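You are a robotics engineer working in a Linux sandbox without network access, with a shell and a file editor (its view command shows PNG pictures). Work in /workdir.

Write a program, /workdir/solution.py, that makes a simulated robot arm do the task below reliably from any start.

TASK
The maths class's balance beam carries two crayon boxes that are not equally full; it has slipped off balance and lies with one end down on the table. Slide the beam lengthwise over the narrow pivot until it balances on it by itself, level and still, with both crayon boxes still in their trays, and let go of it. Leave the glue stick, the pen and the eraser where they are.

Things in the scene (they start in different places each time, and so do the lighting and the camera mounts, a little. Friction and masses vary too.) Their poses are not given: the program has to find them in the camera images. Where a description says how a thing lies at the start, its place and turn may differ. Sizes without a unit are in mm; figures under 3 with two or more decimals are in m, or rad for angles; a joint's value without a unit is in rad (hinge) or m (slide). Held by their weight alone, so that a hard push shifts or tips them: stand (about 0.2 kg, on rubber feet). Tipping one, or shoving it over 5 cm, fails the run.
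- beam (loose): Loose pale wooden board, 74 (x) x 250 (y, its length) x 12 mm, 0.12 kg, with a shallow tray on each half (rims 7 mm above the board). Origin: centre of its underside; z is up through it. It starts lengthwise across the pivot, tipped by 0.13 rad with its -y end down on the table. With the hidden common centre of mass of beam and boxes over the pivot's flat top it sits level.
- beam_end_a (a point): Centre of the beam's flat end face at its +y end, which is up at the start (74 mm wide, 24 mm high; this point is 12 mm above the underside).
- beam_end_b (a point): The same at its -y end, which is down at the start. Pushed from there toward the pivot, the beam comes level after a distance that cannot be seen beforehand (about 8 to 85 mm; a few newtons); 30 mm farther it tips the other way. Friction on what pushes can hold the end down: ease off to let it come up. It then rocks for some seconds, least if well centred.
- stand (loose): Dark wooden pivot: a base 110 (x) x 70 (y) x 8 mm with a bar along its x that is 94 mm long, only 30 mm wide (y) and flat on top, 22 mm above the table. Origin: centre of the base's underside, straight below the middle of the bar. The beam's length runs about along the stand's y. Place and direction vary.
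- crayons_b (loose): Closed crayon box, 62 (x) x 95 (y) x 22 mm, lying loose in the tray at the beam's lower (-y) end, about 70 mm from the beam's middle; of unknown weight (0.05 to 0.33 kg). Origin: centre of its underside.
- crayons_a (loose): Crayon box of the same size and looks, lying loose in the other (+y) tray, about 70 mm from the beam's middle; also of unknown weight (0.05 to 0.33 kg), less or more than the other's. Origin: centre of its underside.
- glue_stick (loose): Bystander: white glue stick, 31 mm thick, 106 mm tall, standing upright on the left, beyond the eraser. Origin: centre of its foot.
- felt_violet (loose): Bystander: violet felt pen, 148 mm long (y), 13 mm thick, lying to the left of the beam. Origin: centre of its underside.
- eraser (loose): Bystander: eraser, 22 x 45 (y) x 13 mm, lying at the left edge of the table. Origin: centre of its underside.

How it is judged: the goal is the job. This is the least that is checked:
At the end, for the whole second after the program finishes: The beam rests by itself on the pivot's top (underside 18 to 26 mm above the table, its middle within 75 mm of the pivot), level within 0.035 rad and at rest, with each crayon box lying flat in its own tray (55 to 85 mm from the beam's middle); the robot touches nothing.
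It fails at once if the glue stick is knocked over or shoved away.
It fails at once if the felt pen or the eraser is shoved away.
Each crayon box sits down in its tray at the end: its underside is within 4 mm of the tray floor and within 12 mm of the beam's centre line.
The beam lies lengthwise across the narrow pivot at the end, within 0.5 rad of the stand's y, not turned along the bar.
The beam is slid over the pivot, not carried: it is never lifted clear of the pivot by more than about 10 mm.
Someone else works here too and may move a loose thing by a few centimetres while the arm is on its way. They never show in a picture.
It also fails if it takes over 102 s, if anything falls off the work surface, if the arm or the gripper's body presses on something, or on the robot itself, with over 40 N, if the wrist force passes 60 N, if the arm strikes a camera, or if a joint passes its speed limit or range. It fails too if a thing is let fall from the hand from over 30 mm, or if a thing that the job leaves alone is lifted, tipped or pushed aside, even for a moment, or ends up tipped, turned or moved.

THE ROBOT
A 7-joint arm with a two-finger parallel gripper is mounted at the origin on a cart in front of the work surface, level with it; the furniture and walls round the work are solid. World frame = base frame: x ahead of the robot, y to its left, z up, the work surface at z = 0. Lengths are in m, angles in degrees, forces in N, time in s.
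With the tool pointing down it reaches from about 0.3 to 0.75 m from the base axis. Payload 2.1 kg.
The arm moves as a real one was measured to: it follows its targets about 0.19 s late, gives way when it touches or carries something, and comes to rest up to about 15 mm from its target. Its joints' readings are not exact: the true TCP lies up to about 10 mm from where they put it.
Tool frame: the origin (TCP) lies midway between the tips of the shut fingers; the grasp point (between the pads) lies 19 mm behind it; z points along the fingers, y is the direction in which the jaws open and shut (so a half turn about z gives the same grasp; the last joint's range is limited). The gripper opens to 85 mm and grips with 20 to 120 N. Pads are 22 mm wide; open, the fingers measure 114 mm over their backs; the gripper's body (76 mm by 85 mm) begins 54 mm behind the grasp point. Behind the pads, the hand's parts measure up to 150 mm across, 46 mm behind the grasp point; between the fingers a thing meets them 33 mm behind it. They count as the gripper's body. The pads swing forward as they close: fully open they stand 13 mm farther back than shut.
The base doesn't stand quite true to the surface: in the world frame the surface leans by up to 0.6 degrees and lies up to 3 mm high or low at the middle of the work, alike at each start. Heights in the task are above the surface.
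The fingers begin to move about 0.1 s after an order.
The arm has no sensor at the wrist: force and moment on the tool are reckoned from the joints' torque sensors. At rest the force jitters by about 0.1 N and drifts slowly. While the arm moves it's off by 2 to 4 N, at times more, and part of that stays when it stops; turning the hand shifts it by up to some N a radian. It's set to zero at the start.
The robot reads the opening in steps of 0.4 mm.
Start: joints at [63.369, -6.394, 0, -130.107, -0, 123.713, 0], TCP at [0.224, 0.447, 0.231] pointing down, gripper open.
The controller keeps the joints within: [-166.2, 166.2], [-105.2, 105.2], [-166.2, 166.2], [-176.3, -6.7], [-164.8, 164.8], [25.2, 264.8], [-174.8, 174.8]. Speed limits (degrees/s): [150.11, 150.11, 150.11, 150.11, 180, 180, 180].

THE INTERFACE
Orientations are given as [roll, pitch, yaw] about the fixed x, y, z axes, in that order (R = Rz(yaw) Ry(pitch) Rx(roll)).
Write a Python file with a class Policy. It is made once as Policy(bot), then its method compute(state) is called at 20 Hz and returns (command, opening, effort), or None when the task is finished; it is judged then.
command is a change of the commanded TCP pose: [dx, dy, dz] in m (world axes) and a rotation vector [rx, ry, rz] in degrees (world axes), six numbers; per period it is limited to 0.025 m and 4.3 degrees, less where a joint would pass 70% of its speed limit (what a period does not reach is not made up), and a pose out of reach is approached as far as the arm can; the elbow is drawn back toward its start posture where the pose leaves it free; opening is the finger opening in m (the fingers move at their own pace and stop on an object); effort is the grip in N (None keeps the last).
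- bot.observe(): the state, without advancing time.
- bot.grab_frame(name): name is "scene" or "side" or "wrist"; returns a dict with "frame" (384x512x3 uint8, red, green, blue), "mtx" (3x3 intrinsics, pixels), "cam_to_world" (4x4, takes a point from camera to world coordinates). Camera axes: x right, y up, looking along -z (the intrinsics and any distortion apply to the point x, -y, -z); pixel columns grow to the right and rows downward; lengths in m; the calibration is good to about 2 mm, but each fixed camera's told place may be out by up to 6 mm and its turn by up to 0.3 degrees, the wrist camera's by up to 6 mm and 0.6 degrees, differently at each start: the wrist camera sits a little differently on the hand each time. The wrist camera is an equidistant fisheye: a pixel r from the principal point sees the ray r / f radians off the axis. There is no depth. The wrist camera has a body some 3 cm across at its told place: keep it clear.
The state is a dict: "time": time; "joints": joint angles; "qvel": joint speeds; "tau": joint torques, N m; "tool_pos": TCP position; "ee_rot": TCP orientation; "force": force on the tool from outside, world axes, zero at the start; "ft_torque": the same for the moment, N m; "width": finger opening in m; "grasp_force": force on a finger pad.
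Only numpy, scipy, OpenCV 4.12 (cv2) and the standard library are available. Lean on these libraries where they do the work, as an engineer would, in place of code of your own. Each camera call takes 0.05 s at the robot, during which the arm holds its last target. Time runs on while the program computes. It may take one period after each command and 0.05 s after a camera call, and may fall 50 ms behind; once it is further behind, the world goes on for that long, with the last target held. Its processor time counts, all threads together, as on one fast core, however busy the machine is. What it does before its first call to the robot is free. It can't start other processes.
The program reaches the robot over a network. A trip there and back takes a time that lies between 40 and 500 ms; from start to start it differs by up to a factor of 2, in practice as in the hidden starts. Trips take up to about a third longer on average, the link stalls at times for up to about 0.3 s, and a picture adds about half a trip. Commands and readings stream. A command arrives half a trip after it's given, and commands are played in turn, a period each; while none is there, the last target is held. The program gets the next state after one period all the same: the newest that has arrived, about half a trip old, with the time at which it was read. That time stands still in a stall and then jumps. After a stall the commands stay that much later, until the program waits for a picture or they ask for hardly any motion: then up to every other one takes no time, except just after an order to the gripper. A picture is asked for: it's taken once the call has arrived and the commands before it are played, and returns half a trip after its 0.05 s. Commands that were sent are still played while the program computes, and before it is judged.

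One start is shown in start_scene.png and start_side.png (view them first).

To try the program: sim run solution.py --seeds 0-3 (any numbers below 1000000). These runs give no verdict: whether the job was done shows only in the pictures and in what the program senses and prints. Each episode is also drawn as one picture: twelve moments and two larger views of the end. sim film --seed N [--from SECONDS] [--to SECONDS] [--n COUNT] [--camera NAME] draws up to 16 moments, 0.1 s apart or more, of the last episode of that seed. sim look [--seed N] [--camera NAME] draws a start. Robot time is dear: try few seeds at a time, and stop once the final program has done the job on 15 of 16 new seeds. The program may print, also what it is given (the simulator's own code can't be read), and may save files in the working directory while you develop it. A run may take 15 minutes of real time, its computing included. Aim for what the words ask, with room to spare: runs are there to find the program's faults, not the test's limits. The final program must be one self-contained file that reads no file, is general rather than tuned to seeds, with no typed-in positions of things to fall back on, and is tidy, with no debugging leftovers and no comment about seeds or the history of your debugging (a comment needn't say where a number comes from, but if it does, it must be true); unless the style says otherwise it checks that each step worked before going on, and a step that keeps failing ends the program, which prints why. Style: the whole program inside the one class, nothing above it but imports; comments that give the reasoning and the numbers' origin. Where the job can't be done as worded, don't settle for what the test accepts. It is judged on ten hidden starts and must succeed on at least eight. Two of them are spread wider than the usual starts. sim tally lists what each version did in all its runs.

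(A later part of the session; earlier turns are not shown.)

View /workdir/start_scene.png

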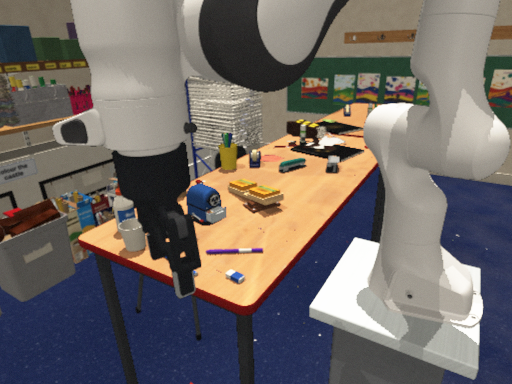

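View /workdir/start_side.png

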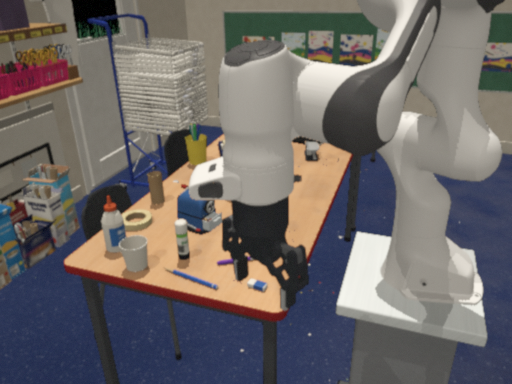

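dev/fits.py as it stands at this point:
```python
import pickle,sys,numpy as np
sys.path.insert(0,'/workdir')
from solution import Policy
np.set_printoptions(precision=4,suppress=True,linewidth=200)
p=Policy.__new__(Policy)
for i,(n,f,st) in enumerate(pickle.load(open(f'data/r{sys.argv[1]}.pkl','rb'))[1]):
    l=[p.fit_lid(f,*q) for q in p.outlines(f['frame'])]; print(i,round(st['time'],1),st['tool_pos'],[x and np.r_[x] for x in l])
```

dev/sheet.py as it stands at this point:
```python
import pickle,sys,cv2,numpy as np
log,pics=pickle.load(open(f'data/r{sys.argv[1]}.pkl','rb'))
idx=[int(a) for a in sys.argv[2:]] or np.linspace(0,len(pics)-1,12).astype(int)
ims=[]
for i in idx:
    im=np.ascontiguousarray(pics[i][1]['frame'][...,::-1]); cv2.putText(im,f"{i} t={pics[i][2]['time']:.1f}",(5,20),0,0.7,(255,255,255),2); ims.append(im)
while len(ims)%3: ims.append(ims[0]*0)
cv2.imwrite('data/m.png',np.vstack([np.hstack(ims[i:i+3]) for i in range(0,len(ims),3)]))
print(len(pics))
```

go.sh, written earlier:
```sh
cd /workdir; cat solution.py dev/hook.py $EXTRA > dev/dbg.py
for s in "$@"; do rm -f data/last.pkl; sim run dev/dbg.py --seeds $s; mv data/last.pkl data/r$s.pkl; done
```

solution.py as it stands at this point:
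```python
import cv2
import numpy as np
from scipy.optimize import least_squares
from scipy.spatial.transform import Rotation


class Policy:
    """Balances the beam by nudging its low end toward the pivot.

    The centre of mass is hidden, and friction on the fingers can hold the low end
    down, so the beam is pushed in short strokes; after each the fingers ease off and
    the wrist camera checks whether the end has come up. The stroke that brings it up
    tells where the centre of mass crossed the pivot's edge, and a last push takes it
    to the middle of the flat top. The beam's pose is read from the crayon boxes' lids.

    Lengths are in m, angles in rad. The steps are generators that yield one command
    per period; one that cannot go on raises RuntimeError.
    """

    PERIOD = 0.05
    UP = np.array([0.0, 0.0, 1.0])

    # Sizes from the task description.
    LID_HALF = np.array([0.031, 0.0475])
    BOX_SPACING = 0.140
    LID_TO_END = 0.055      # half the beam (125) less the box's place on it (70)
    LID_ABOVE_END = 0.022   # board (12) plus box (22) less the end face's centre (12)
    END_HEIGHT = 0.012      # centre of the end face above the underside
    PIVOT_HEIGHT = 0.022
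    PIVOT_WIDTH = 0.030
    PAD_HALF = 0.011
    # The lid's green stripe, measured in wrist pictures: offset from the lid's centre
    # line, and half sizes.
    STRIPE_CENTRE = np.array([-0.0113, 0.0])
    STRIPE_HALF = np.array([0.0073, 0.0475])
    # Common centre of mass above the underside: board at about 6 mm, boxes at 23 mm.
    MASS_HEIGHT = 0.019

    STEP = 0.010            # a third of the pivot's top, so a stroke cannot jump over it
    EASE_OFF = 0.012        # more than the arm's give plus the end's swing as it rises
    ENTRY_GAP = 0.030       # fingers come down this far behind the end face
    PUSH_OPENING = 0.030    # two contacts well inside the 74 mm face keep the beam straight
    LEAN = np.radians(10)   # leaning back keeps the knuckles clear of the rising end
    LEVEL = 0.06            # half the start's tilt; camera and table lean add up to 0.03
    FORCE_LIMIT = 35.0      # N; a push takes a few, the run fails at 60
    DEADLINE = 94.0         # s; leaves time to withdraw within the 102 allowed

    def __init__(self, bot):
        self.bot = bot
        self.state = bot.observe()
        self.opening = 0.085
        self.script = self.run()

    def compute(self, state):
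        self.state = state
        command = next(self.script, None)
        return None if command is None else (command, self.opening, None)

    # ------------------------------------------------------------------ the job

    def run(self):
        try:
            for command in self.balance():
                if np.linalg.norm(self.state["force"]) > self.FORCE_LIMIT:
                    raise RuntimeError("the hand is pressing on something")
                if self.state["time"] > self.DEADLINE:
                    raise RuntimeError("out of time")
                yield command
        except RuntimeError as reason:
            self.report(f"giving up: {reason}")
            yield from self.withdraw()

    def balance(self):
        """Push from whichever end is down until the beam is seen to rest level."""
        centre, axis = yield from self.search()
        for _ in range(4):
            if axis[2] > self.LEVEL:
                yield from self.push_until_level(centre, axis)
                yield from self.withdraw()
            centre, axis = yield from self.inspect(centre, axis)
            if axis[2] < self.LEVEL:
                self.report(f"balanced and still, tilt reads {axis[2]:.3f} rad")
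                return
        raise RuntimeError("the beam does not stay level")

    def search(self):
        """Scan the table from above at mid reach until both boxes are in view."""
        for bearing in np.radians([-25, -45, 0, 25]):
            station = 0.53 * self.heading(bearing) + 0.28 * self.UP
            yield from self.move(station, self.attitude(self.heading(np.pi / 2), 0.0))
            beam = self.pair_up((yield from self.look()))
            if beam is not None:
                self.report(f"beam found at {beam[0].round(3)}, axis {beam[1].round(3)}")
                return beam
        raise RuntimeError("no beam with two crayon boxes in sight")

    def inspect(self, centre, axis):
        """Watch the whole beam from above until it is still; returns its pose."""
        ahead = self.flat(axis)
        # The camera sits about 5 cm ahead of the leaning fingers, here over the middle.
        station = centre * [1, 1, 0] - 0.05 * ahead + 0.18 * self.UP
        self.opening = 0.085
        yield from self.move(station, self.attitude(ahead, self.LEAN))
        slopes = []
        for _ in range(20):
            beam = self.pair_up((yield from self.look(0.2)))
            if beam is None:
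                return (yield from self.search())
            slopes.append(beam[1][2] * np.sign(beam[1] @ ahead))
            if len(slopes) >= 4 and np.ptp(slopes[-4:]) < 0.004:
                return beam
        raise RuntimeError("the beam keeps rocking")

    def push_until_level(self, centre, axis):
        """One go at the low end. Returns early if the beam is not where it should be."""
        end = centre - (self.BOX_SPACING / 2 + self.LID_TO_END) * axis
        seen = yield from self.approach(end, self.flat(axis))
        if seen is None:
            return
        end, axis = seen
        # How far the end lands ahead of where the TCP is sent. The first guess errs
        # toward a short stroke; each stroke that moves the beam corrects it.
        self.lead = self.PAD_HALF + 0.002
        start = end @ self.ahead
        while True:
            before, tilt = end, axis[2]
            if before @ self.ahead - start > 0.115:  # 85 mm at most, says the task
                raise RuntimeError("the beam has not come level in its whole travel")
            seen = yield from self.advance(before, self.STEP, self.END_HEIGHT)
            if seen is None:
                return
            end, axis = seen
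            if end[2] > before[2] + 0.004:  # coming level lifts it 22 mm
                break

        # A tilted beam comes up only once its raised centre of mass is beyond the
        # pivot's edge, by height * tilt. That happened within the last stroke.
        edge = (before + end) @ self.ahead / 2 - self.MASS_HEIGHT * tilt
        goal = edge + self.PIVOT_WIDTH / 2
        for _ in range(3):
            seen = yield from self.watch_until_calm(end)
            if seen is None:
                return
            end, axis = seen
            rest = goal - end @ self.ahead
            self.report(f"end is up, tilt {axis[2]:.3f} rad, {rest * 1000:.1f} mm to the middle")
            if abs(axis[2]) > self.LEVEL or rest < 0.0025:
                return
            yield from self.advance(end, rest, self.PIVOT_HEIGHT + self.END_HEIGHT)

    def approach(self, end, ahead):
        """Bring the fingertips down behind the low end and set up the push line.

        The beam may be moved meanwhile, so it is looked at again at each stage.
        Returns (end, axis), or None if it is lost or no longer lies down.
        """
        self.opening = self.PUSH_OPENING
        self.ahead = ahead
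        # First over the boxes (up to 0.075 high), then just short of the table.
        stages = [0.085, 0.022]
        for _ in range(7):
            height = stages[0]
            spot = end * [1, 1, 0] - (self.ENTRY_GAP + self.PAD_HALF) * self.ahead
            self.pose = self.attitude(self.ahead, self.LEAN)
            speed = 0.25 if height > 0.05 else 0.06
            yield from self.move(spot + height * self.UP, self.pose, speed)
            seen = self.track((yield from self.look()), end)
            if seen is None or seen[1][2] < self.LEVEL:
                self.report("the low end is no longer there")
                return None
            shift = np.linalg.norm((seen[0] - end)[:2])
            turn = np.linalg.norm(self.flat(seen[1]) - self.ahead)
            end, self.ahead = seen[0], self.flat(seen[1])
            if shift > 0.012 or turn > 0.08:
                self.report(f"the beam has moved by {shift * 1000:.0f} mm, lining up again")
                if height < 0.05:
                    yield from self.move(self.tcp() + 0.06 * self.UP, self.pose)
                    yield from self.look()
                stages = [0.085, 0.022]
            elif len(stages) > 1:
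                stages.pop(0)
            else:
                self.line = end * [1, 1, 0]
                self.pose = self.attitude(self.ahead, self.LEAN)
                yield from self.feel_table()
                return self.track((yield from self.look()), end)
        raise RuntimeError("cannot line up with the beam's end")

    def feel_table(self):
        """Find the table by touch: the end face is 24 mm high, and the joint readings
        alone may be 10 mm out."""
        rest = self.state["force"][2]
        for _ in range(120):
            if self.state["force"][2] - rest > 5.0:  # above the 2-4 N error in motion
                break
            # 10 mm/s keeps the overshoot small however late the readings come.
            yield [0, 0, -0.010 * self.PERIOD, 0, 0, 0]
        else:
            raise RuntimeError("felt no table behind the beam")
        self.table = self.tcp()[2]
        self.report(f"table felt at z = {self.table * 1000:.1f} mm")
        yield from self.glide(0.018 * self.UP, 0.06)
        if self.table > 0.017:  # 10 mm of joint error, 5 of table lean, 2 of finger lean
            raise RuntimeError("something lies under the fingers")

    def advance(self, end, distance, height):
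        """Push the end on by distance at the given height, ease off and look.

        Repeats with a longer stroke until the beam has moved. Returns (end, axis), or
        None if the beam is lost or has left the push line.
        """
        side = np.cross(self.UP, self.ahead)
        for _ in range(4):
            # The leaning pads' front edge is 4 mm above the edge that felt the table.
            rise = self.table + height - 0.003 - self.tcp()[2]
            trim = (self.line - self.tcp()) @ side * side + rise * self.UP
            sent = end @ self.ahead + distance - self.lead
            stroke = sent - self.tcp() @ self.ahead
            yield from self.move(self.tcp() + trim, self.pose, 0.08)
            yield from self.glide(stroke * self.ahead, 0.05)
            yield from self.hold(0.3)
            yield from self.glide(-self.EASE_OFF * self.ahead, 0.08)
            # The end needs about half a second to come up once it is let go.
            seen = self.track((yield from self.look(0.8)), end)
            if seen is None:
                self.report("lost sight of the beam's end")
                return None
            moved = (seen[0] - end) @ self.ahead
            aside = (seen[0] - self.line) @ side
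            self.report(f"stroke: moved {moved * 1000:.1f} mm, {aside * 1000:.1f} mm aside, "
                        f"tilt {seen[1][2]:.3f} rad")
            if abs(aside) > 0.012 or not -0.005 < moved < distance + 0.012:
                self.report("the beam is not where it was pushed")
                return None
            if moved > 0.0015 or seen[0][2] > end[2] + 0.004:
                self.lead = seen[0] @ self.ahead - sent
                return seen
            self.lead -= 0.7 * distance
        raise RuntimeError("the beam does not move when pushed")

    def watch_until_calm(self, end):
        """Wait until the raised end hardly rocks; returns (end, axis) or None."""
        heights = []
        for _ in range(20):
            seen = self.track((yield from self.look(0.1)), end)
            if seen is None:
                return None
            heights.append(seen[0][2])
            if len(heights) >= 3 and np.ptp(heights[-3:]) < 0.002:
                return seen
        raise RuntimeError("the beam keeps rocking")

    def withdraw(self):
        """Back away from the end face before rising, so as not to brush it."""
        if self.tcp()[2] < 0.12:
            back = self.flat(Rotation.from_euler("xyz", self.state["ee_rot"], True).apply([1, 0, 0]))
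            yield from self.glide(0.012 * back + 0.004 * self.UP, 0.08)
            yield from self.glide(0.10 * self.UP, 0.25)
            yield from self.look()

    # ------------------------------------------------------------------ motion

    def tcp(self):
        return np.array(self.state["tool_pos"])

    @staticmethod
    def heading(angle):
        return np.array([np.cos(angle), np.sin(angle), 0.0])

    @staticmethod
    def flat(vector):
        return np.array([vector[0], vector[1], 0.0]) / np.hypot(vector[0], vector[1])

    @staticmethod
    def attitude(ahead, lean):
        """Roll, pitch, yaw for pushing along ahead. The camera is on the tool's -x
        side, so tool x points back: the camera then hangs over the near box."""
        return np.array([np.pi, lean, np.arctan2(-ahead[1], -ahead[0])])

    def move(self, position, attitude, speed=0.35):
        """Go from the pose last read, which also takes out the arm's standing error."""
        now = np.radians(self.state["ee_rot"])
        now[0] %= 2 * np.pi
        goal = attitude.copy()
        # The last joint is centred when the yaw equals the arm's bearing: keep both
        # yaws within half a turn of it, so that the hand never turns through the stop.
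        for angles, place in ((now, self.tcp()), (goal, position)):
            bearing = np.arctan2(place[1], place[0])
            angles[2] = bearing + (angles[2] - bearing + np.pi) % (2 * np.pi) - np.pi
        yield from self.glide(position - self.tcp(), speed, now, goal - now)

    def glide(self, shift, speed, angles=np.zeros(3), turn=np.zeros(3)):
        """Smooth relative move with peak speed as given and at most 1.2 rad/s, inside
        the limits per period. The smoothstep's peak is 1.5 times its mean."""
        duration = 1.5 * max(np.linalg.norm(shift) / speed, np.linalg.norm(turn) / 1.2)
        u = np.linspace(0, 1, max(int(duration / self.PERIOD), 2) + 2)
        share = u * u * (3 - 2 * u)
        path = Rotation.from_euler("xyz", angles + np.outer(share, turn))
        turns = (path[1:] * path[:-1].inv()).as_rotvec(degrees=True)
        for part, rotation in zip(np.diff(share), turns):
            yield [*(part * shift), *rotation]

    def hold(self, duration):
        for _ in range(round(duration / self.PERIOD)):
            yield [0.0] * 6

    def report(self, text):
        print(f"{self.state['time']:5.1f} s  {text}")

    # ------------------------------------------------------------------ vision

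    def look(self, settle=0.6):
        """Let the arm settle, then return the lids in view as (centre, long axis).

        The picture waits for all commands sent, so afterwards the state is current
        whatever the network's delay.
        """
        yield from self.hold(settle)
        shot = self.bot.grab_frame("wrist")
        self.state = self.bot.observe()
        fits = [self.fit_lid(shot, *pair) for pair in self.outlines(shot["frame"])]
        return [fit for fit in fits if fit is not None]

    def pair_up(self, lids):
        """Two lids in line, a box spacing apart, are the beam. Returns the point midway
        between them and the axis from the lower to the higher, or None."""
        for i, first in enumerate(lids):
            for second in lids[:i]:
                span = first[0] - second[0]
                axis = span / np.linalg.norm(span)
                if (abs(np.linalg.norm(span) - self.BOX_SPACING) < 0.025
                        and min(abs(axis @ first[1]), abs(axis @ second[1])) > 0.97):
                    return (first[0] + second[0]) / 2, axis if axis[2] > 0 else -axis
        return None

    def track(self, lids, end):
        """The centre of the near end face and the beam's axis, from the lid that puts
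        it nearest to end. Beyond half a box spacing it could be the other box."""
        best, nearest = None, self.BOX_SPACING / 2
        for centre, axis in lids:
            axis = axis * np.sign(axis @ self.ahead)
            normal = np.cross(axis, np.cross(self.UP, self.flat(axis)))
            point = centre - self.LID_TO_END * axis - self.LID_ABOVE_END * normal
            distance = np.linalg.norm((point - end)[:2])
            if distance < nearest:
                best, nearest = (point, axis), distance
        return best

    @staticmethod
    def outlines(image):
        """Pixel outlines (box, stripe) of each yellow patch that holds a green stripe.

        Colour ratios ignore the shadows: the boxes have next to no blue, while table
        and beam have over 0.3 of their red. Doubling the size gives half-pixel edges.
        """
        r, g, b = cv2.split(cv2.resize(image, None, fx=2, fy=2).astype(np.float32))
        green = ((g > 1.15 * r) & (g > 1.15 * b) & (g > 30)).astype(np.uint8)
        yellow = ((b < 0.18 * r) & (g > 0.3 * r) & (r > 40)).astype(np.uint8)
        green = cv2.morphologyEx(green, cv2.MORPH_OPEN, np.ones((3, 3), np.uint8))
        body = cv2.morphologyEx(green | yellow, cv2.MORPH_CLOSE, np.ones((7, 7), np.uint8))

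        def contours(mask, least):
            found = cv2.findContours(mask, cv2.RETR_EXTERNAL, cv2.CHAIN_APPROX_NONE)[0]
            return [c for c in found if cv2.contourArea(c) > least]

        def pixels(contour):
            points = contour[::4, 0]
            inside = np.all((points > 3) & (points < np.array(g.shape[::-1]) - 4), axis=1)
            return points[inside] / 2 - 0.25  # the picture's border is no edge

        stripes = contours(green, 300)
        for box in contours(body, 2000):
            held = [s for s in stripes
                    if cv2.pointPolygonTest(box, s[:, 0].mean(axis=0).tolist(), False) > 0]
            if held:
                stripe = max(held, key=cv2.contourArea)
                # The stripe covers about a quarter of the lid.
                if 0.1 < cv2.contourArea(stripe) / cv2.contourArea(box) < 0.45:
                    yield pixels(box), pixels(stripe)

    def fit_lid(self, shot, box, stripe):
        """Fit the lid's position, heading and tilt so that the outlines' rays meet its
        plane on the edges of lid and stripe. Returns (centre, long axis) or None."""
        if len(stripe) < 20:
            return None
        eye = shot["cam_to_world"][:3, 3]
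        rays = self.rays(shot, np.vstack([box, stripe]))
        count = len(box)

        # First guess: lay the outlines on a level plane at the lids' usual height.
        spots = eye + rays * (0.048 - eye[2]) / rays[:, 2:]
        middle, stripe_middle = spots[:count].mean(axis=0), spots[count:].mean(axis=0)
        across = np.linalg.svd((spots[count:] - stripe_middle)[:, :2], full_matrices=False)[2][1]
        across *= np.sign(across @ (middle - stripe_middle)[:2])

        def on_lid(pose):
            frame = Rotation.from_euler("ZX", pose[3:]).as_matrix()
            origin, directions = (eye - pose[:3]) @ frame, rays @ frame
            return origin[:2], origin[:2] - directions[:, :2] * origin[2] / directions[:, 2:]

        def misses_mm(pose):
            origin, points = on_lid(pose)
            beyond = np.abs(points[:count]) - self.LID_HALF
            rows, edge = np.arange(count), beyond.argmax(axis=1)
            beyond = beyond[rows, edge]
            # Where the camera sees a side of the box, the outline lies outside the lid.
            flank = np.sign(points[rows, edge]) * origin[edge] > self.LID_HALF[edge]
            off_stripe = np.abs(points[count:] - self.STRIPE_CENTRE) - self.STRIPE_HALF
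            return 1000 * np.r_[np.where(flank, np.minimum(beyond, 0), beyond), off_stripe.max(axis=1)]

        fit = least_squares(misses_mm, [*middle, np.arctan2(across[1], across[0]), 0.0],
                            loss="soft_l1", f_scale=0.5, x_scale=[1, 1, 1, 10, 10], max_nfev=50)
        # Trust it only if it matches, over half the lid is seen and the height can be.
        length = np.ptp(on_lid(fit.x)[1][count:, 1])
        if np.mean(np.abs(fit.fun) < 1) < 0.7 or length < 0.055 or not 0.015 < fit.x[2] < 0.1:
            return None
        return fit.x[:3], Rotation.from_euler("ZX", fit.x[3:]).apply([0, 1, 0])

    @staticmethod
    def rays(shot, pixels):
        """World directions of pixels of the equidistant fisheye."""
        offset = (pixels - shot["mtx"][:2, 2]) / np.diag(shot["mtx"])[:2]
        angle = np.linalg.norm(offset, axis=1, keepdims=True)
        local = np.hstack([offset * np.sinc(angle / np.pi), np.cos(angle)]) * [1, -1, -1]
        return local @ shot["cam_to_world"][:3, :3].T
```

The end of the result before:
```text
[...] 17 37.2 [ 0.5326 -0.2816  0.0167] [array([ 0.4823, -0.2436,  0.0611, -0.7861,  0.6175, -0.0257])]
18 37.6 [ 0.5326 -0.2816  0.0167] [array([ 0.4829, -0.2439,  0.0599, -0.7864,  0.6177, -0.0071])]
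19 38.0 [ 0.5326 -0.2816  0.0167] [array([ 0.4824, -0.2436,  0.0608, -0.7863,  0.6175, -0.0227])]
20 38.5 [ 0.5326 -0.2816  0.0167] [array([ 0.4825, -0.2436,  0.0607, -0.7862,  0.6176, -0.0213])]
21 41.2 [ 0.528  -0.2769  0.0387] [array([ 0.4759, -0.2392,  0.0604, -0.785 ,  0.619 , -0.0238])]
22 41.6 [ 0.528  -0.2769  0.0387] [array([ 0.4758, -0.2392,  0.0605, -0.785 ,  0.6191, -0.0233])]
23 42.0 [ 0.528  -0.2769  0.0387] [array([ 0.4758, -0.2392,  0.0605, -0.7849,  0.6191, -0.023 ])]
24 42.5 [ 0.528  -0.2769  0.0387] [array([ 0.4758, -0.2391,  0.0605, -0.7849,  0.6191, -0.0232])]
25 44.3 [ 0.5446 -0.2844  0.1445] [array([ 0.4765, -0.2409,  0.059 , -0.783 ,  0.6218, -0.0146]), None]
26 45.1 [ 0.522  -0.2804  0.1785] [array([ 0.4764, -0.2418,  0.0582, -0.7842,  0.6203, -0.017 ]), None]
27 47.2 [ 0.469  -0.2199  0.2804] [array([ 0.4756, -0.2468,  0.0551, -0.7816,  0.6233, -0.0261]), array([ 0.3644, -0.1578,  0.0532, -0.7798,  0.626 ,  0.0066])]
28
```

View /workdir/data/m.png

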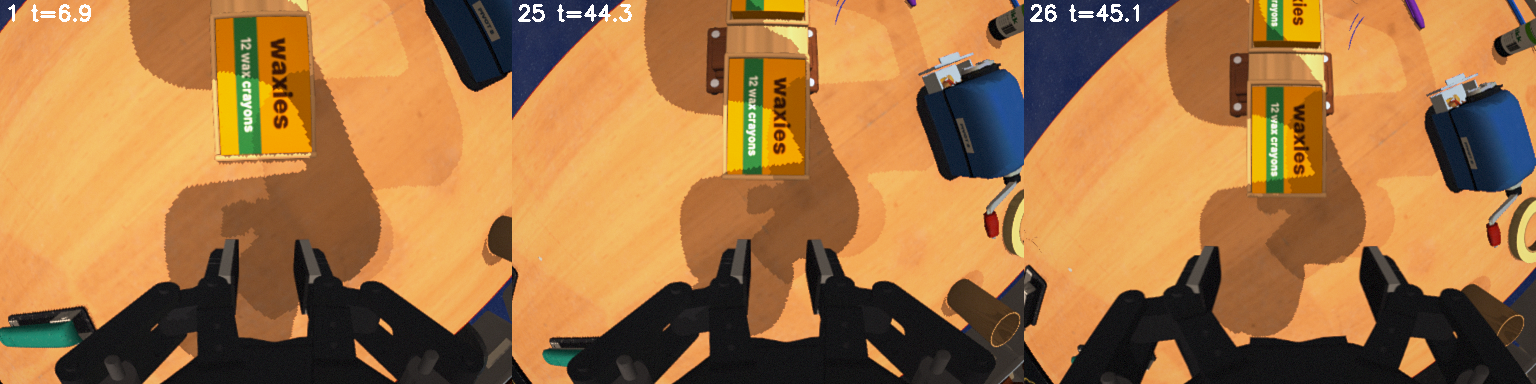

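```bash
cd /workdir; python3 - <<'E'
s=open('solution.py').read()
def rep(a,b):
    global s
    assert s.count(a)==1,a
    s=s.replace(a,b)
rep('''    EASE_OFF = 0.012        # more than the arm's give plus the end's swing as it rises
''','''    EASE_OFF = 0.018        # the joints' friction swallows about 8 mm of it
    CLEARANCE = 0.005       # the end swings out by up to 3 mm as it rises
''')
rep('''        self.opening = 0.085
        self.script''','''        self.opening = 0.085
        self.trail = []     # TCP positions read since the current stroke began
        self.centre = None  # the beam as last seen: the point midway between the lids
        self.ahead = None   # and the level direction from its low end to its high end
        self.pose = None    # the hand's attitude while pushing
        self.line = None    # a point of the line along which it pushes
        self.table = None   # TCP height at which the fingers touch the table
        self.lead = None    # how far the end lands ahead of where the TCP is sent
        self.script''')
rep('''        self.state = state
        command''','''        self.state = state
        self.trail.append(self.tcp())
        command''')
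a=s.index("        centre, axis = yield from self.search()"); b=s.index("        start = end @ self.ahead")
s=s[:a]+'''        axis = yield from self.search()
        for _ in range(4):
            if axis[2] > self.LEVEL:
                yield from self.push_until_level(axis)
                yield from self.withdraw()
            axis = yield from self.inspect()
            if axis[2] < self.LEVEL:
                self.report(f"balanced and still, tilt reads {axis[2]:.3f} rad")
                return
        raise RuntimeError("the beam does not stay level")

    def search(self):
        """Scan the table from above at mid reach until both boxes are in view.
        Returns the beam's axis, pointing uphill."""
        self.opening = 0.085
        for bearing in np.radians([-25, -45, 0, 25]):
            station = 0.53 * self.heading(bearing) + 0.28 * self.UP
            yield from self.move(station, self.attitude(self.heading(np.pi / 2), 0.0))
            axis = self.pair_up((yield from self.look()))
            if axis is not None:
                self.ahead = self.flat(axis)
                self.report(f"beam found at {self.centre.round(3)}, axis {axis.round(3)}")
                return axis
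        raise RuntimeError("no beam with two crayon boxes in sight")

    def inspect(self):
        """Watch the whole beam from above until it is still; returns its uphill axis."""
        for _ in range(2):
            # The camera sits 5 cm ahead of the leaning fingers and sees more behind it
            # than ahead: this puts it a little beyond the beam's middle.
            station = self.centre * [1, 1, 0] - 0.03 * self.ahead + 0.18 * self.UP
            yield from self.move(station, self.attitude(self.ahead, self.LEAN))
            self.opening = 0.085
            yield from self.hold(0.5)
            slopes = []
            while (axis := self.pair_up((yield from self.look(0.15)))) is not None:
                slopes.append(axis[2] * np.sign(axis @ self.ahead))
                # Four looks span more than a whole swing.
                if len(slopes) >= 4 and np.ptp(slopes[-4:]) < 0.004:
                    return axis
                if len(slopes) > 25:
                    raise RuntimeError("the beam keeps rocking")
            yield from self.search()
        raise RuntimeError("cannot get a steady view of the beam")

    def push_until_level(self, axis):
        """One go at the low end. Returns early if the beam is not where it should be."""
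        self.ahead = self.flat(axis)
        seen = yield from self.approach(self.centre - self.HALF_LENGTH * axis)
        if seen is None:
            return
        end, axis = seen
        # First guess: half a pad less the arm's give, erring toward a short stroke.
        # Each stroke that moves the beam corrects it, camera error included.
        self.lead = self.PAD_HALF - 0.006
'''+s[b:]
rep('''    BOX_SPACING = 0.140
''','''    HALF_LENGTH = 0.125
    BOX_SPACING = 0.140
''')
rep("def approach(self, end, ahead):","def approach(self, end):")
rep('''        self.ahead = ahead
''','')
rep("yield from self.glide(0.018 * self.UP, 0.06)","# The target is by now some 15 mm under the table, the arm being that soft.\n        yield from self.glide(0.028 * self.UP, 0.08)")
rep('''            # The leaning pads' front edge is 4 mm above the edge that felt the table.
            rise = self.table + height - 0.003 - self.tcp()[2]
''','''            # The leaning pads' front edge is 4 mm above the edge that felt the table,
            # and the arm sags about 2 mm as it pushes.
            rise = self.table + height - 0.002 - self.tcp()[2]
''')
rep('''            yield from self.glide(stroke * self.ahead, 0.05)
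            yield from self.hold(0.3)
            yield from self.glide(-self.EASE_OFF * self.ahead, 0.08)
            # The end needs about half a second to come up once it is let go.
            seen = self.track((yield from self.look(0.8)), end)
''','''            self.trail.clear()
            yield from self.glide(stroke * self.ahead, 0.06)
            yield from self.hold(0.3)
            seen = self.track((yield from self.ease_off()), end)
''')
rep('''    def watch_until_calm(''','''    def ease_off(self):
        """Draw the fingers back until they are clear of the end; returns the lids then seen."""
        for back in (self.EASE_OFF, 0.008, 0.008):
            yield from self.glide(-back * self.ahead, 0.10)
            # The end needs about half a second to come up once it is let go.
            lids = yield from self.look(0.8)
            if np.max((np.array(self.trail) - self.tcp()) @ self.ahead) > self.CLEARANCE:
                return lids
        raise RuntimeError("the fingers do not come clear of the beam")

    def watch_until_calm(''')
rep('''are the beam. Returns the point midway
        between them and the axis from the lower to the higher, or None."""''','''are the beam. Notes its centre and
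        returns the axis from the lower lid to the higher, or None."""''')
rep('''                    return (first[0] + second[0]) / 2, axis if axis[2] > 0 else -axis''','''                    self.centre = (first[0] + second[0]) / 2
                    return axis if axis[2] > 0 else -axis''')
rep('''                best, nearest = (point, axis), distance
''','''                best, nearest = (point, axis), distance
                self.centre = centre + self.BOX_SPACING / 2 * axis
''')
open('solution.py','w').write(s)
E
bash dev/go.sh 2 10 5
```

```text
seed 2: ran (42.41 s, 0.14 s of it while the program computed)
  peaks (forces smoothed over 0.04 s; joint_speed as a share of its limit): {'wrist_N': 11.0, 'joint_speed': 0.25}
  printed:
      4.2 s  beam found at [ 0.524 -0.258  0.047], axis [-0.012  0.987  0.161]
     12.5 s  table felt at z = 6.8 mm
     17.1 s  stroke: moved 5.4 mm, 2.0 mm aside, tilt 0.119 rad
     19.6 s  stroke: moved 5.3 mm, 0.3 mm aside, tilt 0.124 rad
     22.1 s  stroke: moved 9.5 mm, -0.2 mm aside, tilt 0.132 rad
     24.7 s  stroke: moved 9.6 mm, -0.3 mm aside, tilt 0.143 rad
     28.5 s  stroke: moved 0.0 mm, 0.1 mm aside, tilt 0.140 rad
     33.8 s  stroke: moved 0.1 mm, 0.9 mm aside, tilt 0.141 rad
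     39.2 s  giving up: the fingers do not come clear of the beam
seed 2 drawn, picture: /workdir/pics/film_6_2.png
1 run
seed 10: ran (63.78 s, 0.46 s of it while the program computed)
  peaks (forces smoothed over 0.04 s; joint_speed as a share of its limit): {'wrist_N': 8.19, 'joint_speed': 0.54}
  printed:
      4.2 s  beam found at [ 0.569 -0.278  0.042], axis [-0.16   0.98   0.116]
      7.3 s  the low end is no longer there
     19.7 s  table felt at z = 7.4 mm
     24.3 s  stroke: moved 4.7 mm, 2.1 mm aside, tilt 0.119 rad
     26.8 s  stroke: moved 6.0 mm, 2.3 mm aside, tilt 0.123 rad
     29.4 s  stroke: moved 8.9 mm, 2.6 mm aside, tilt 0.132 rad
     32.0 s  stroke: moved 9.5 mm, 2.8 mm aside, tilt 0.140 rad
     34.7 s  stroke: moved 9.1 mm, 2.9 mm aside, tilt 0.064 rad
     36.7 s  end is up, tilt -0.020 rad, 7.0 mm to the middle
     40.8 s  stroke: moved 2.4 mm, 5.2 mm aside, tilt -0.015 rad
     42.0 s  end is up, tilt -0.016 rad, 4.5 mm to the middle
     45.9 s  stroke: moved 0.7 mm, 7.2 mm aside, tilt -0.016 rad
     51.1 s  stroke: moved 1.5 mm, 8.8 mm aside, tilt -0.016 rad
     56.5 s  stroke: moved 2.5 mm, 11.5 mm aside, tilt -0.016 rad
     57.6 s  end is up, tilt -0.015 rad, 2.0 mm to the middle
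     62.3 s  balanced and still, tilt reads 0.014 rad
seed 10 drawn, picture: /workdir/pics/film_7_10.png
1 run
seed 5: ran (58.18 s, 0.41 s of it while the program computed)
  peaks (forces smoothed over 0.04 s; joint_speed as a share of its limit): {'wrist_N': 5.47, 'joint_speed': 0.48}
  printed:
      4.4 s  beam found at [ 0.463 -0.307  0.037], axis [-0.234  0.96   0.151]
      7.3 s  the low end is no longer there
     19.6 s  table felt at z = 6.6 mm
     24.2 s  stroke: moved 12.3 mm, 1.8 mm aside, tilt 0.130 rad
     26.7 s  stroke: moved 5.0 mm, 1.4 mm aside, tilt 0.134 rad
     29.2 s  stroke: moved 9.2 mm, 1.1 mm aside, tilt 0.143 rad
     31.9 s  stroke: moved 9.9 mm, 1.0 mm aside, tilt 0.151 rad
     34.5 s  stroke: moved 10.0 mm, 1.0 mm aside, tilt 0.165 rad
     37.2 s  stroke: moved 10.0 mm, 1.1 mm aside, tilt 0.178 rad
     39.8 s  stroke: moved 10.0 mm, 1.2 mm aside, tilt 0.196 rad
     42.4 s  stroke: moved 9.5 mm, 0.9 mm aside, tilt 0.222 rad
     45.0 s  stroke: moved 9.6 mm, 0.8 mm aside, tilt 0.007 rad
     47.4 s  end is up, tilt -0.011 rad, 5.8 mm to the middle
     50.1 s  stroke: moved 7.7 mm, 1.7 mm aside, tilt -0.017 rad
     51.3 s  end is up, tilt -0.018 rad, -1.8 mm to the middle
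     56.7 s  balanced and still, tilt reads 0.013 rad
seed 5 drawn, picture: /workdir/pics/film_8_5.png
1 run
```

```bash
cd /workdir; python3 dev/fits.py 10 | head -9;python3 dev/fits.py 5 | head -9; python3 dev/sheet.py 10 0 1 2 3 -1 -8; cp data/m.png data/m2.png;  python3 dev/sheet.py 2 0 1 -1; python3 -c "
import cv2,numpy as np
cv2.imwrite('data/m.png',np.vstack([cv2.imread('data/m2.png'),cv2.imread('data/m.png')]))"
```

View /workdir/data/m.png

View /workdir/pics/film_6_2.png

```text
0 4.2 [ 0.4804 -0.2264  0.2784] [array([ 0.5806, -0.3487,  0.0338, -0.1517,  0.9832,  0.1012]), array([ 0.5575, -0.2079,  0.0504, -0.1545,  0.9843,  0.0849])]
1 7.3 [ 0.5979 -0.4366  0.0879] [array([ 0.5755, -0.337 ,  0.0402, -0.167 ,  0.9859,  0.0095])]
2 9.2 [ 0.6    -0.4494  0.19  ] [None, array([ 0.5754, -0.3405,  0.0364, -0.1541,  0.9821,  0.108 ]), None]
3 10.9 [ 0.5773 -0.325   0.1811] [array([ 0.5759, -0.3424,  0.039 , -0.1589,  0.9804,  0.1167]), array([ 0.5533, -0.204 ,  0.0558, -0.1591,  0.9798,  0.1209])]
4 11.4 [ 0.5764 -0.3244  0.1814] [array([ 0.576 , -0.3428,  0.0383, -0.1585,  0.9787,  0.1303]), array([ 0.5533, -0.2041,  0.0548, -0.1578,  0.9771,  0.1426])]
5 11.8 [ 0.5764 -0.3244  0.1814] [array([ 0.576 , -0.3428,  0.0385, -0.1578,  0.9788,  0.1306]), array([ 0.5533, -0.2041,  0.0551, -0.1586,  0.9774,  0.1395])]
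6 12.3 [ 0.5764 -0.3244  0.1814] [array([ 0.576 , -0.3428,  0.0383, -0.159 ,  0.9793,  0.125 ]), array([ 0.5533, -0.2042,  0.0553, -0.1586,  0.9778,  0.1368])]
7 14.2 [ 0.5891 -0.4333  0.0876] [array([ 0.576 , -0.3388,  0.039 , -0.1597,  0.9792,  0.125 ])]
8 16.8 [ 0.5846 -0.4268  0.0253] [array([ 0.5763, -0.3375,  0.0396, -0.1608,  0.9804,  0.1138])]
0 4.4 [ 0.4803 -0.2264  0.2784] [array([ 0.48  , -0.3777,  0.0262, -0.2462,  0.966 ,  0.0786]), array([ 0.4453, -0.2354,  0.0487, -0.2503,  0.9657,  0.0691])]
1 7.3 [ 0.5042 -0.4618  0.0869] [array([ 0.4774, -0.362 ,  0.0411, -0.2469,  0.9689,  0.0135])]
2 9.1 [ 0.5089 -0.4761  0.1917] [array([ 0.4772, -0.3654,  0.0377, -0.2395,  0.9646,  0.1105]), None]
3 10.7 [ 0.4666 -0.3211  0.179 ] [array([ 0.4772, -0.3677,  0.0401, -0.24  ,  0.9629,  0.123 ]), array([ 0.4432, -0.2314,  0.0566, -0.2423,  0.9648,  0.1023])]
4 11.2 [ 0.4666 -0.3211  0.179 ] [array([ 0.4772, -0.3677,  0.0403, -0.2401,  0.9627,  0.1247]), array([ 0.4432, -0.2314,  0.0566, -0.2414,  0.9637,  0.1139])]
5 11.6 [ 0.4666 -0.3211  0.179 ] [array([ 0.4772, -0.3677,  0.0401, -0.2407,  0.9628,  0.1227]), array([ 0.4432, -0.2314,  0.0566, -0.242 ,  0.9642,  0.1089])]
6 12.1 [ 0.4666 -0.3211  0.179 ] [array([ 0.4772, -0.3678,  0.04  , -0.2401,  0.963 ,  0.1224]), array([ 0.4432, -0.2314,  0.0567, -0.2424,  0.9648,  0.1022])]
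7 14.0 [ 0.4969 -0.4585  0.0862] [array([ 0.4779, -0.3636,  0.0399, -0.2424,  0.9612,  0.1313])]
8 16.6 [ 0.4971 -0.4497  0.0251] [array([ 0.4779, -0.3623,  0.0404, -0.2432,  0.9632,  0.1146])]
41
17
```

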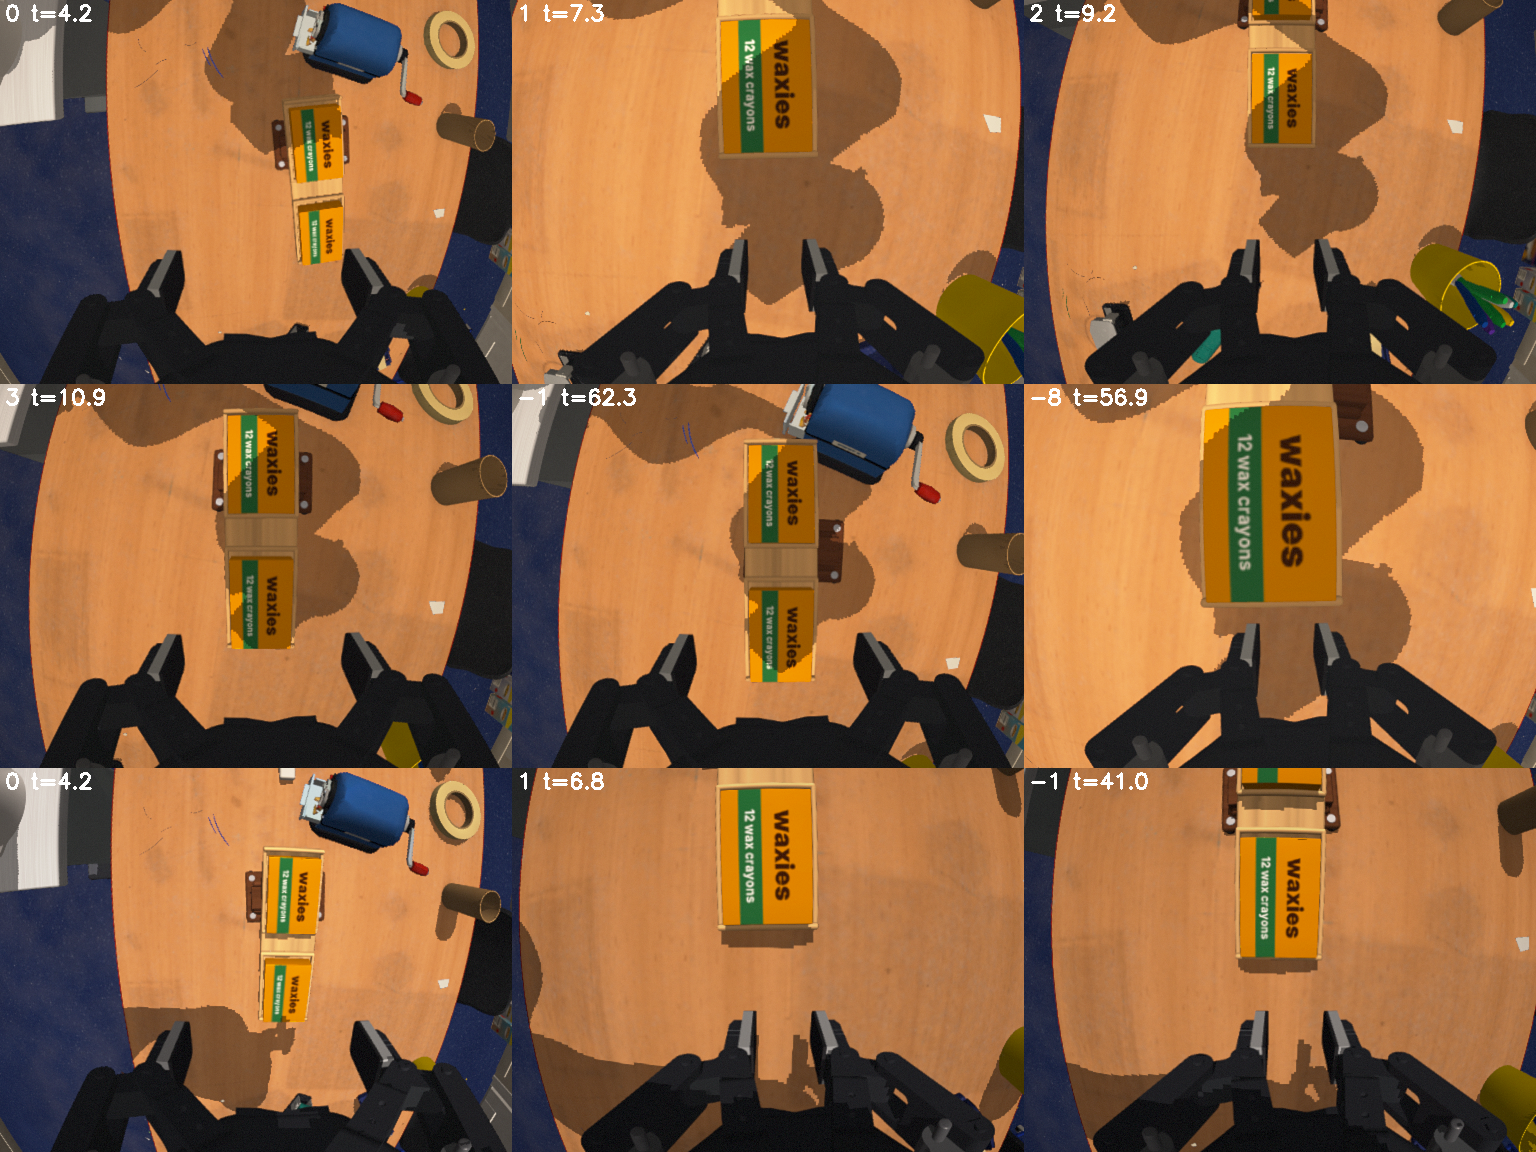

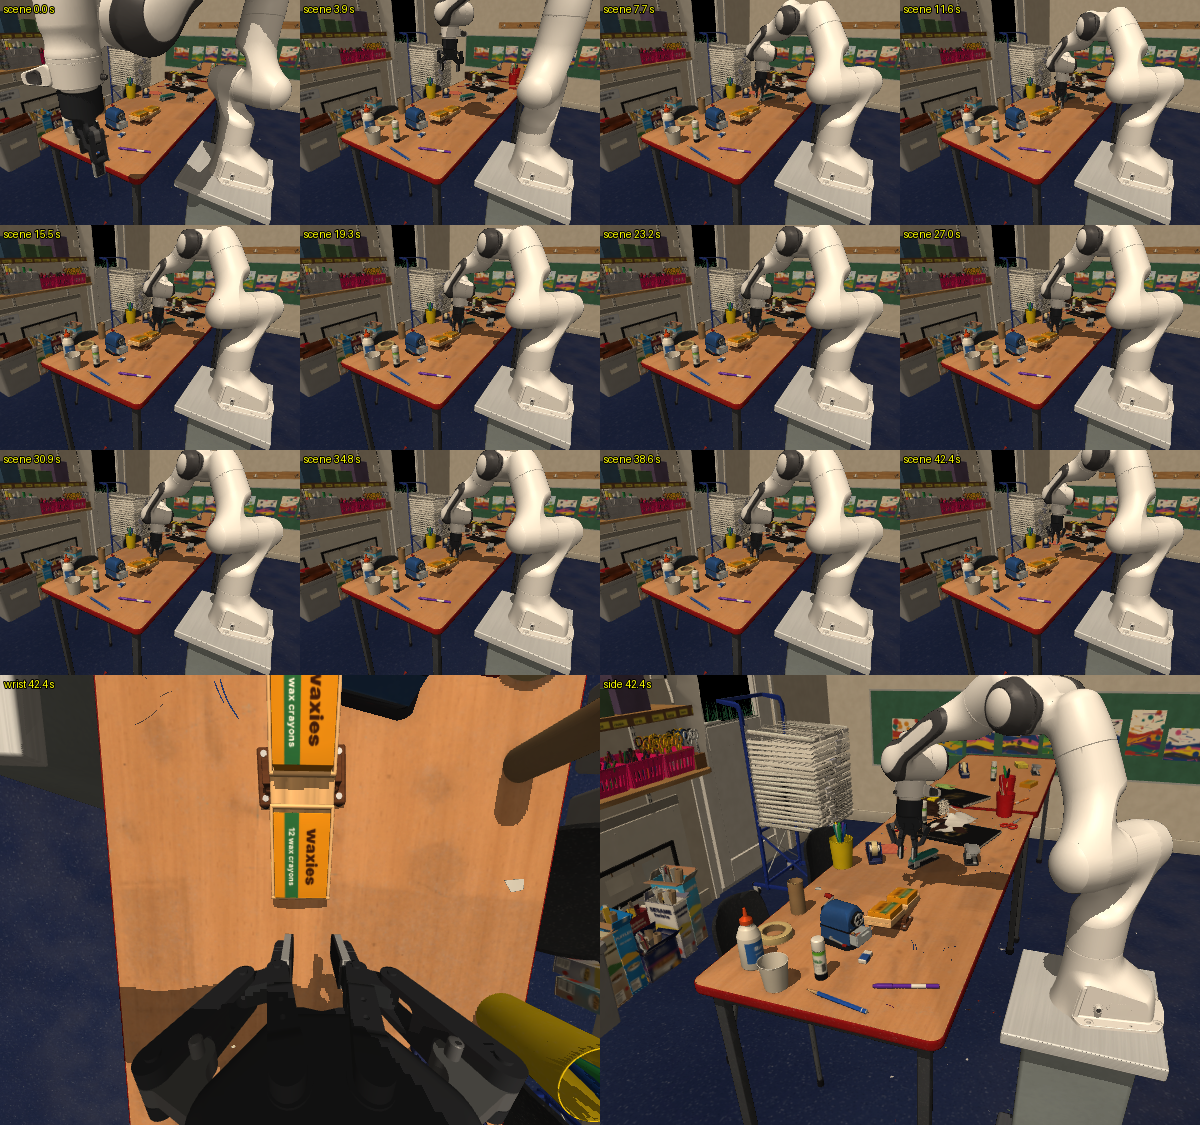

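```bash
cd /workdir; mkdir -p looks; for s in $(seq 0 59); do f=$(sim look --seed $s --camera scene | awk '{print $2}'); mv $f looks/$s.png; done
cat > dev/dist.py <<'E'
import cv2,numpy as np,pickle,glob
from scipy.optimize import least_squares
from scipy.spatial.transform import Rotation as Rot
f=pickle.load(open(glob.glob('data/p1*')[0],'rb'))[1][0][1]
K=f['mtx'];T=f['cam_to_world'];ref=f['frame'][...,::-1].copy()
def back(px,z):
    px=np.atleast_2d(px);d=np.c_[(px[:,0]-K[0,2])/K[0,0],-(px[:,1]-K[1,2])/K[0,0],-np.ones(len(px))]@T[:3,:3].T
    return T[:3,3]+d*(z-T[2,3])/d[:,2:]
def feat(im):
    b,g,r=cv2.split(im.astype(np.float32)); return cv2.GaussianBlur(np.clip((r-b)/(r+b+20),-.3,.3),(0,0),1.5)
mask=np.zeros(ref.shape[:2],np.uint8); cv2.fillPoly(mask,[np.array([(205,140),(365,120),(365,220),(260,320),(205,300)])],255)
cv2.rectangle(mask,(225,170),(300,215),0,-1)
out=[];ims=[]
for s in range(60):
    im=cv2.imread(f'looks/{s}.png'); A,B=feat(ref),feat(im)
    m=cv2.matchTemplate(B[100:220,190:380],A[130:178,215:350],cv2.TM_CCOEFF_NORMED); _,_,_,l=cv2.minMaxLoc(m)
    W=np.float32([[1,0,215-(190+l[0])],[0,1,130-(100+l[1])]])
    try: _,W=cv2.findTransformECC(B,A,W,cv2.MOTION_AFFINE,(3,60,1e-5),mask,1)
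    except Exception as e: print(s,'ecc')
    im=cv2.warpAffine(im,W,(512,384))
    # top view at lid height
    xs,ys=np.meshgrid(np.arange(0.3,0.75,0.002),np.arange(0.05,-0.5,-0.002))
    P=(np.dstack([xs,ys,xs*0+0.045])-T[:3,3])@T[:3,:3]
    top=cv2.remap(im,(K[0,2]+K[0,0]*P[...,0]/-P[...,2]).astype('f'),(K[1,2]-K[0,0]*P[...,1]/-P[...,2]).astype('f'),cv2.INTER_LINEAR)
    b,g,r=cv2.split(top.astype(float)); y=(((b<0.27*r)&(g>0.45*r)&(r>90))|((g>r)&(g>1.2*b)&(g>90)))&(ys>-0.45)&(xs<0.68)&(ys<-0.08)
    y=cv2.morphologyEx(y.astype('u1'),cv2.MORPH_OPEN,np.ones((5,5)))>0
    p=np.c_[xs[y],ys[y]]; 
    if len(p)<50: print(s,'none');continue
    c=p.mean(0); v=np.linalg.svd(p-c,full_matrices=False)[2][0]; v*=np.sign(v[1])
    out.append((s,*c,np.arctan2(-v[0],v[1]))); cv2.putText(top,str(s),(5,20),0,.7,(255,255,255),2); ims.append(top)
out=np.array(out); np.save('data/dist.npy',out)
np.set_printoptions(precision=3,suppress=True); print(np.c_[out,out[:,1]-0.06*np.sin(out[:,3]),out[:,2]+0.06*np.cos(out[:,3])])
cv2.imwrite('data/m.png',np.vstack([np.hstack(ims[i:i+8]) for i in range(0,32,8)]))
E
python3 dev/dist.py
```

View /workdir/data/m.png

```text
[[ 0.     0.493 -0.259 -0.301  0.51  -0.202]
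 [ 1.     0.506 -0.224  1.408  0.446 -0.214]
 [ 2.     0.504 -0.232 -0.235  0.518 -0.173]
 [ 3.     0.487 -0.195  0.757  0.446 -0.151]
 [ 4.     0.474 -0.288 -0.249  0.489 -0.23 ]
 [ 5.     0.441 -0.27   0.187  0.43  -0.211]
 [ 6.     0.449 -0.215  0.413  0.425 -0.16 ]
 [ 7.     0.486 -0.258  0.088  0.481 -0.198]
 [ 8.     0.456 -0.203  1.11   0.402 -0.176]
 [ 9.     0.525 -0.22   1.229  0.469 -0.2  ]
 [10.     0.551 -0.244 -0.061  0.555 -0.184]
 [11.     0.491 -0.251 -0.313  0.509 -0.194]
 [12.     0.446 -0.217 -0.029  0.448 -0.157]
 [13.     0.52  -0.253  0.071  0.516 -0.193]
 [14.     0.519 -0.231  1.312  0.461 -0.216]
 [15.     0.387 -0.291 -0.273  0.403 -0.233]
 [16.     0.484 -0.26   0.412  0.46  -0.205]
 [17.     0.477 -0.323  0.463  0.45  -0.269]
 [18.     0.518 -0.26  -0.188  0.529 -0.201]
 [19.     0.407 -0.29  -0.168  0.417 -0.231]
 [20.     0.482 -0.188  0.755  0.441 -0.145]
 [21.     0.44  -0.2   -0.231  0.454 -0.141]
 [22.     0.445 -0.357  1.052  0.393 -0.328]
 [23.     0.386 -0.314 -0.113  0.393 -0.255]
 [24.     0.498 -0.292  0.6    0.464 -0.242]
 [25.     0.493 -0.265  0.461  0.466 -0.212]
 [26.     0.509 -0.255  0.988  0.459 -0.222]
 [27.     0.44  -0.211  0.301  0.422 -0.153]
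 [28.     0.405 -0.298 -0.164  0.415 -0.238]
 [29.     0.481 -0.314  0.193  0.469 -0.255]
 [30.     0.485 -0.181  0.732  0.445 -0.136]
 [31.     0.531 -0.221  0.477  0.503 -0.168]
 [32.     0.547 -0.236  0.347  0.526 -0.179]
 [33.     0.446 -0.174  0.187  0.434 -0.115]
 [34.     0.423 -0.21   0.928  0.375 -0.174]
 [35.     0.436 -0.312  1.54   0.376 -0.31 ]
 [36.     0.466 -0.348  0.545  0.435 -0.297]
 [37.     0.51  -0.27   0.941  0.462 -0.235]
 [38.     0.423 -0.334  0.94   0.375 -0.298]
 [39.     0.56  -0.238  0.202  0.548 -0.18 ]
 [40.     0.406 -0.281 -0.222  0.419 -0.222]
 [41.     0.54  -0.191  1.203  0.484 -0.169]
 [42.     0.527 -0.245  1.045  0.475 -0.215]
 [43.     0.404 -0.359  1.256  0.347 -0.341]
 [44.     0.448 -0.278  1.448  0.388 -0.271]
 [45.     0.527 -0.193  1.134  0.473 -0.167]
 [46.     0.499 -0.205  0.885  0.452 -0.167]
 [47.     0.492 -0.218 -0.075  0.497 -0.158]
 [48.     0.469 -0.165  0.924  0.421 -0.129]
 [49.     0.472 -0.198  0.898  0.425 -0.161]
 [50.     0.525 -0.157  1.412  0.465 -0.148]
 [51.     0.53  -0.284  0.12   0.523 -0.225]
 [52.     0.393 -0.261 -0.364  0.414 -0.205]
 [53.     0.491 -0.163  1.356  0.433 -0.15 ]
 [54.     0.491 -0.264  0.75   0.45  -0.22 ]
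 [55.     0.544 -0.25   0.216  0.531 -0.191]
 [56.     0.521 -0.26   1.068  0.469 -0.231]
 [57.     0.463 -0.31   0.428  0.439 -0.256]
 [58.     0.488 -0.296  0.037  0.486 -0.236]
 [59.     0.438 -0.265  0.501  0.409 -0.212]]
```

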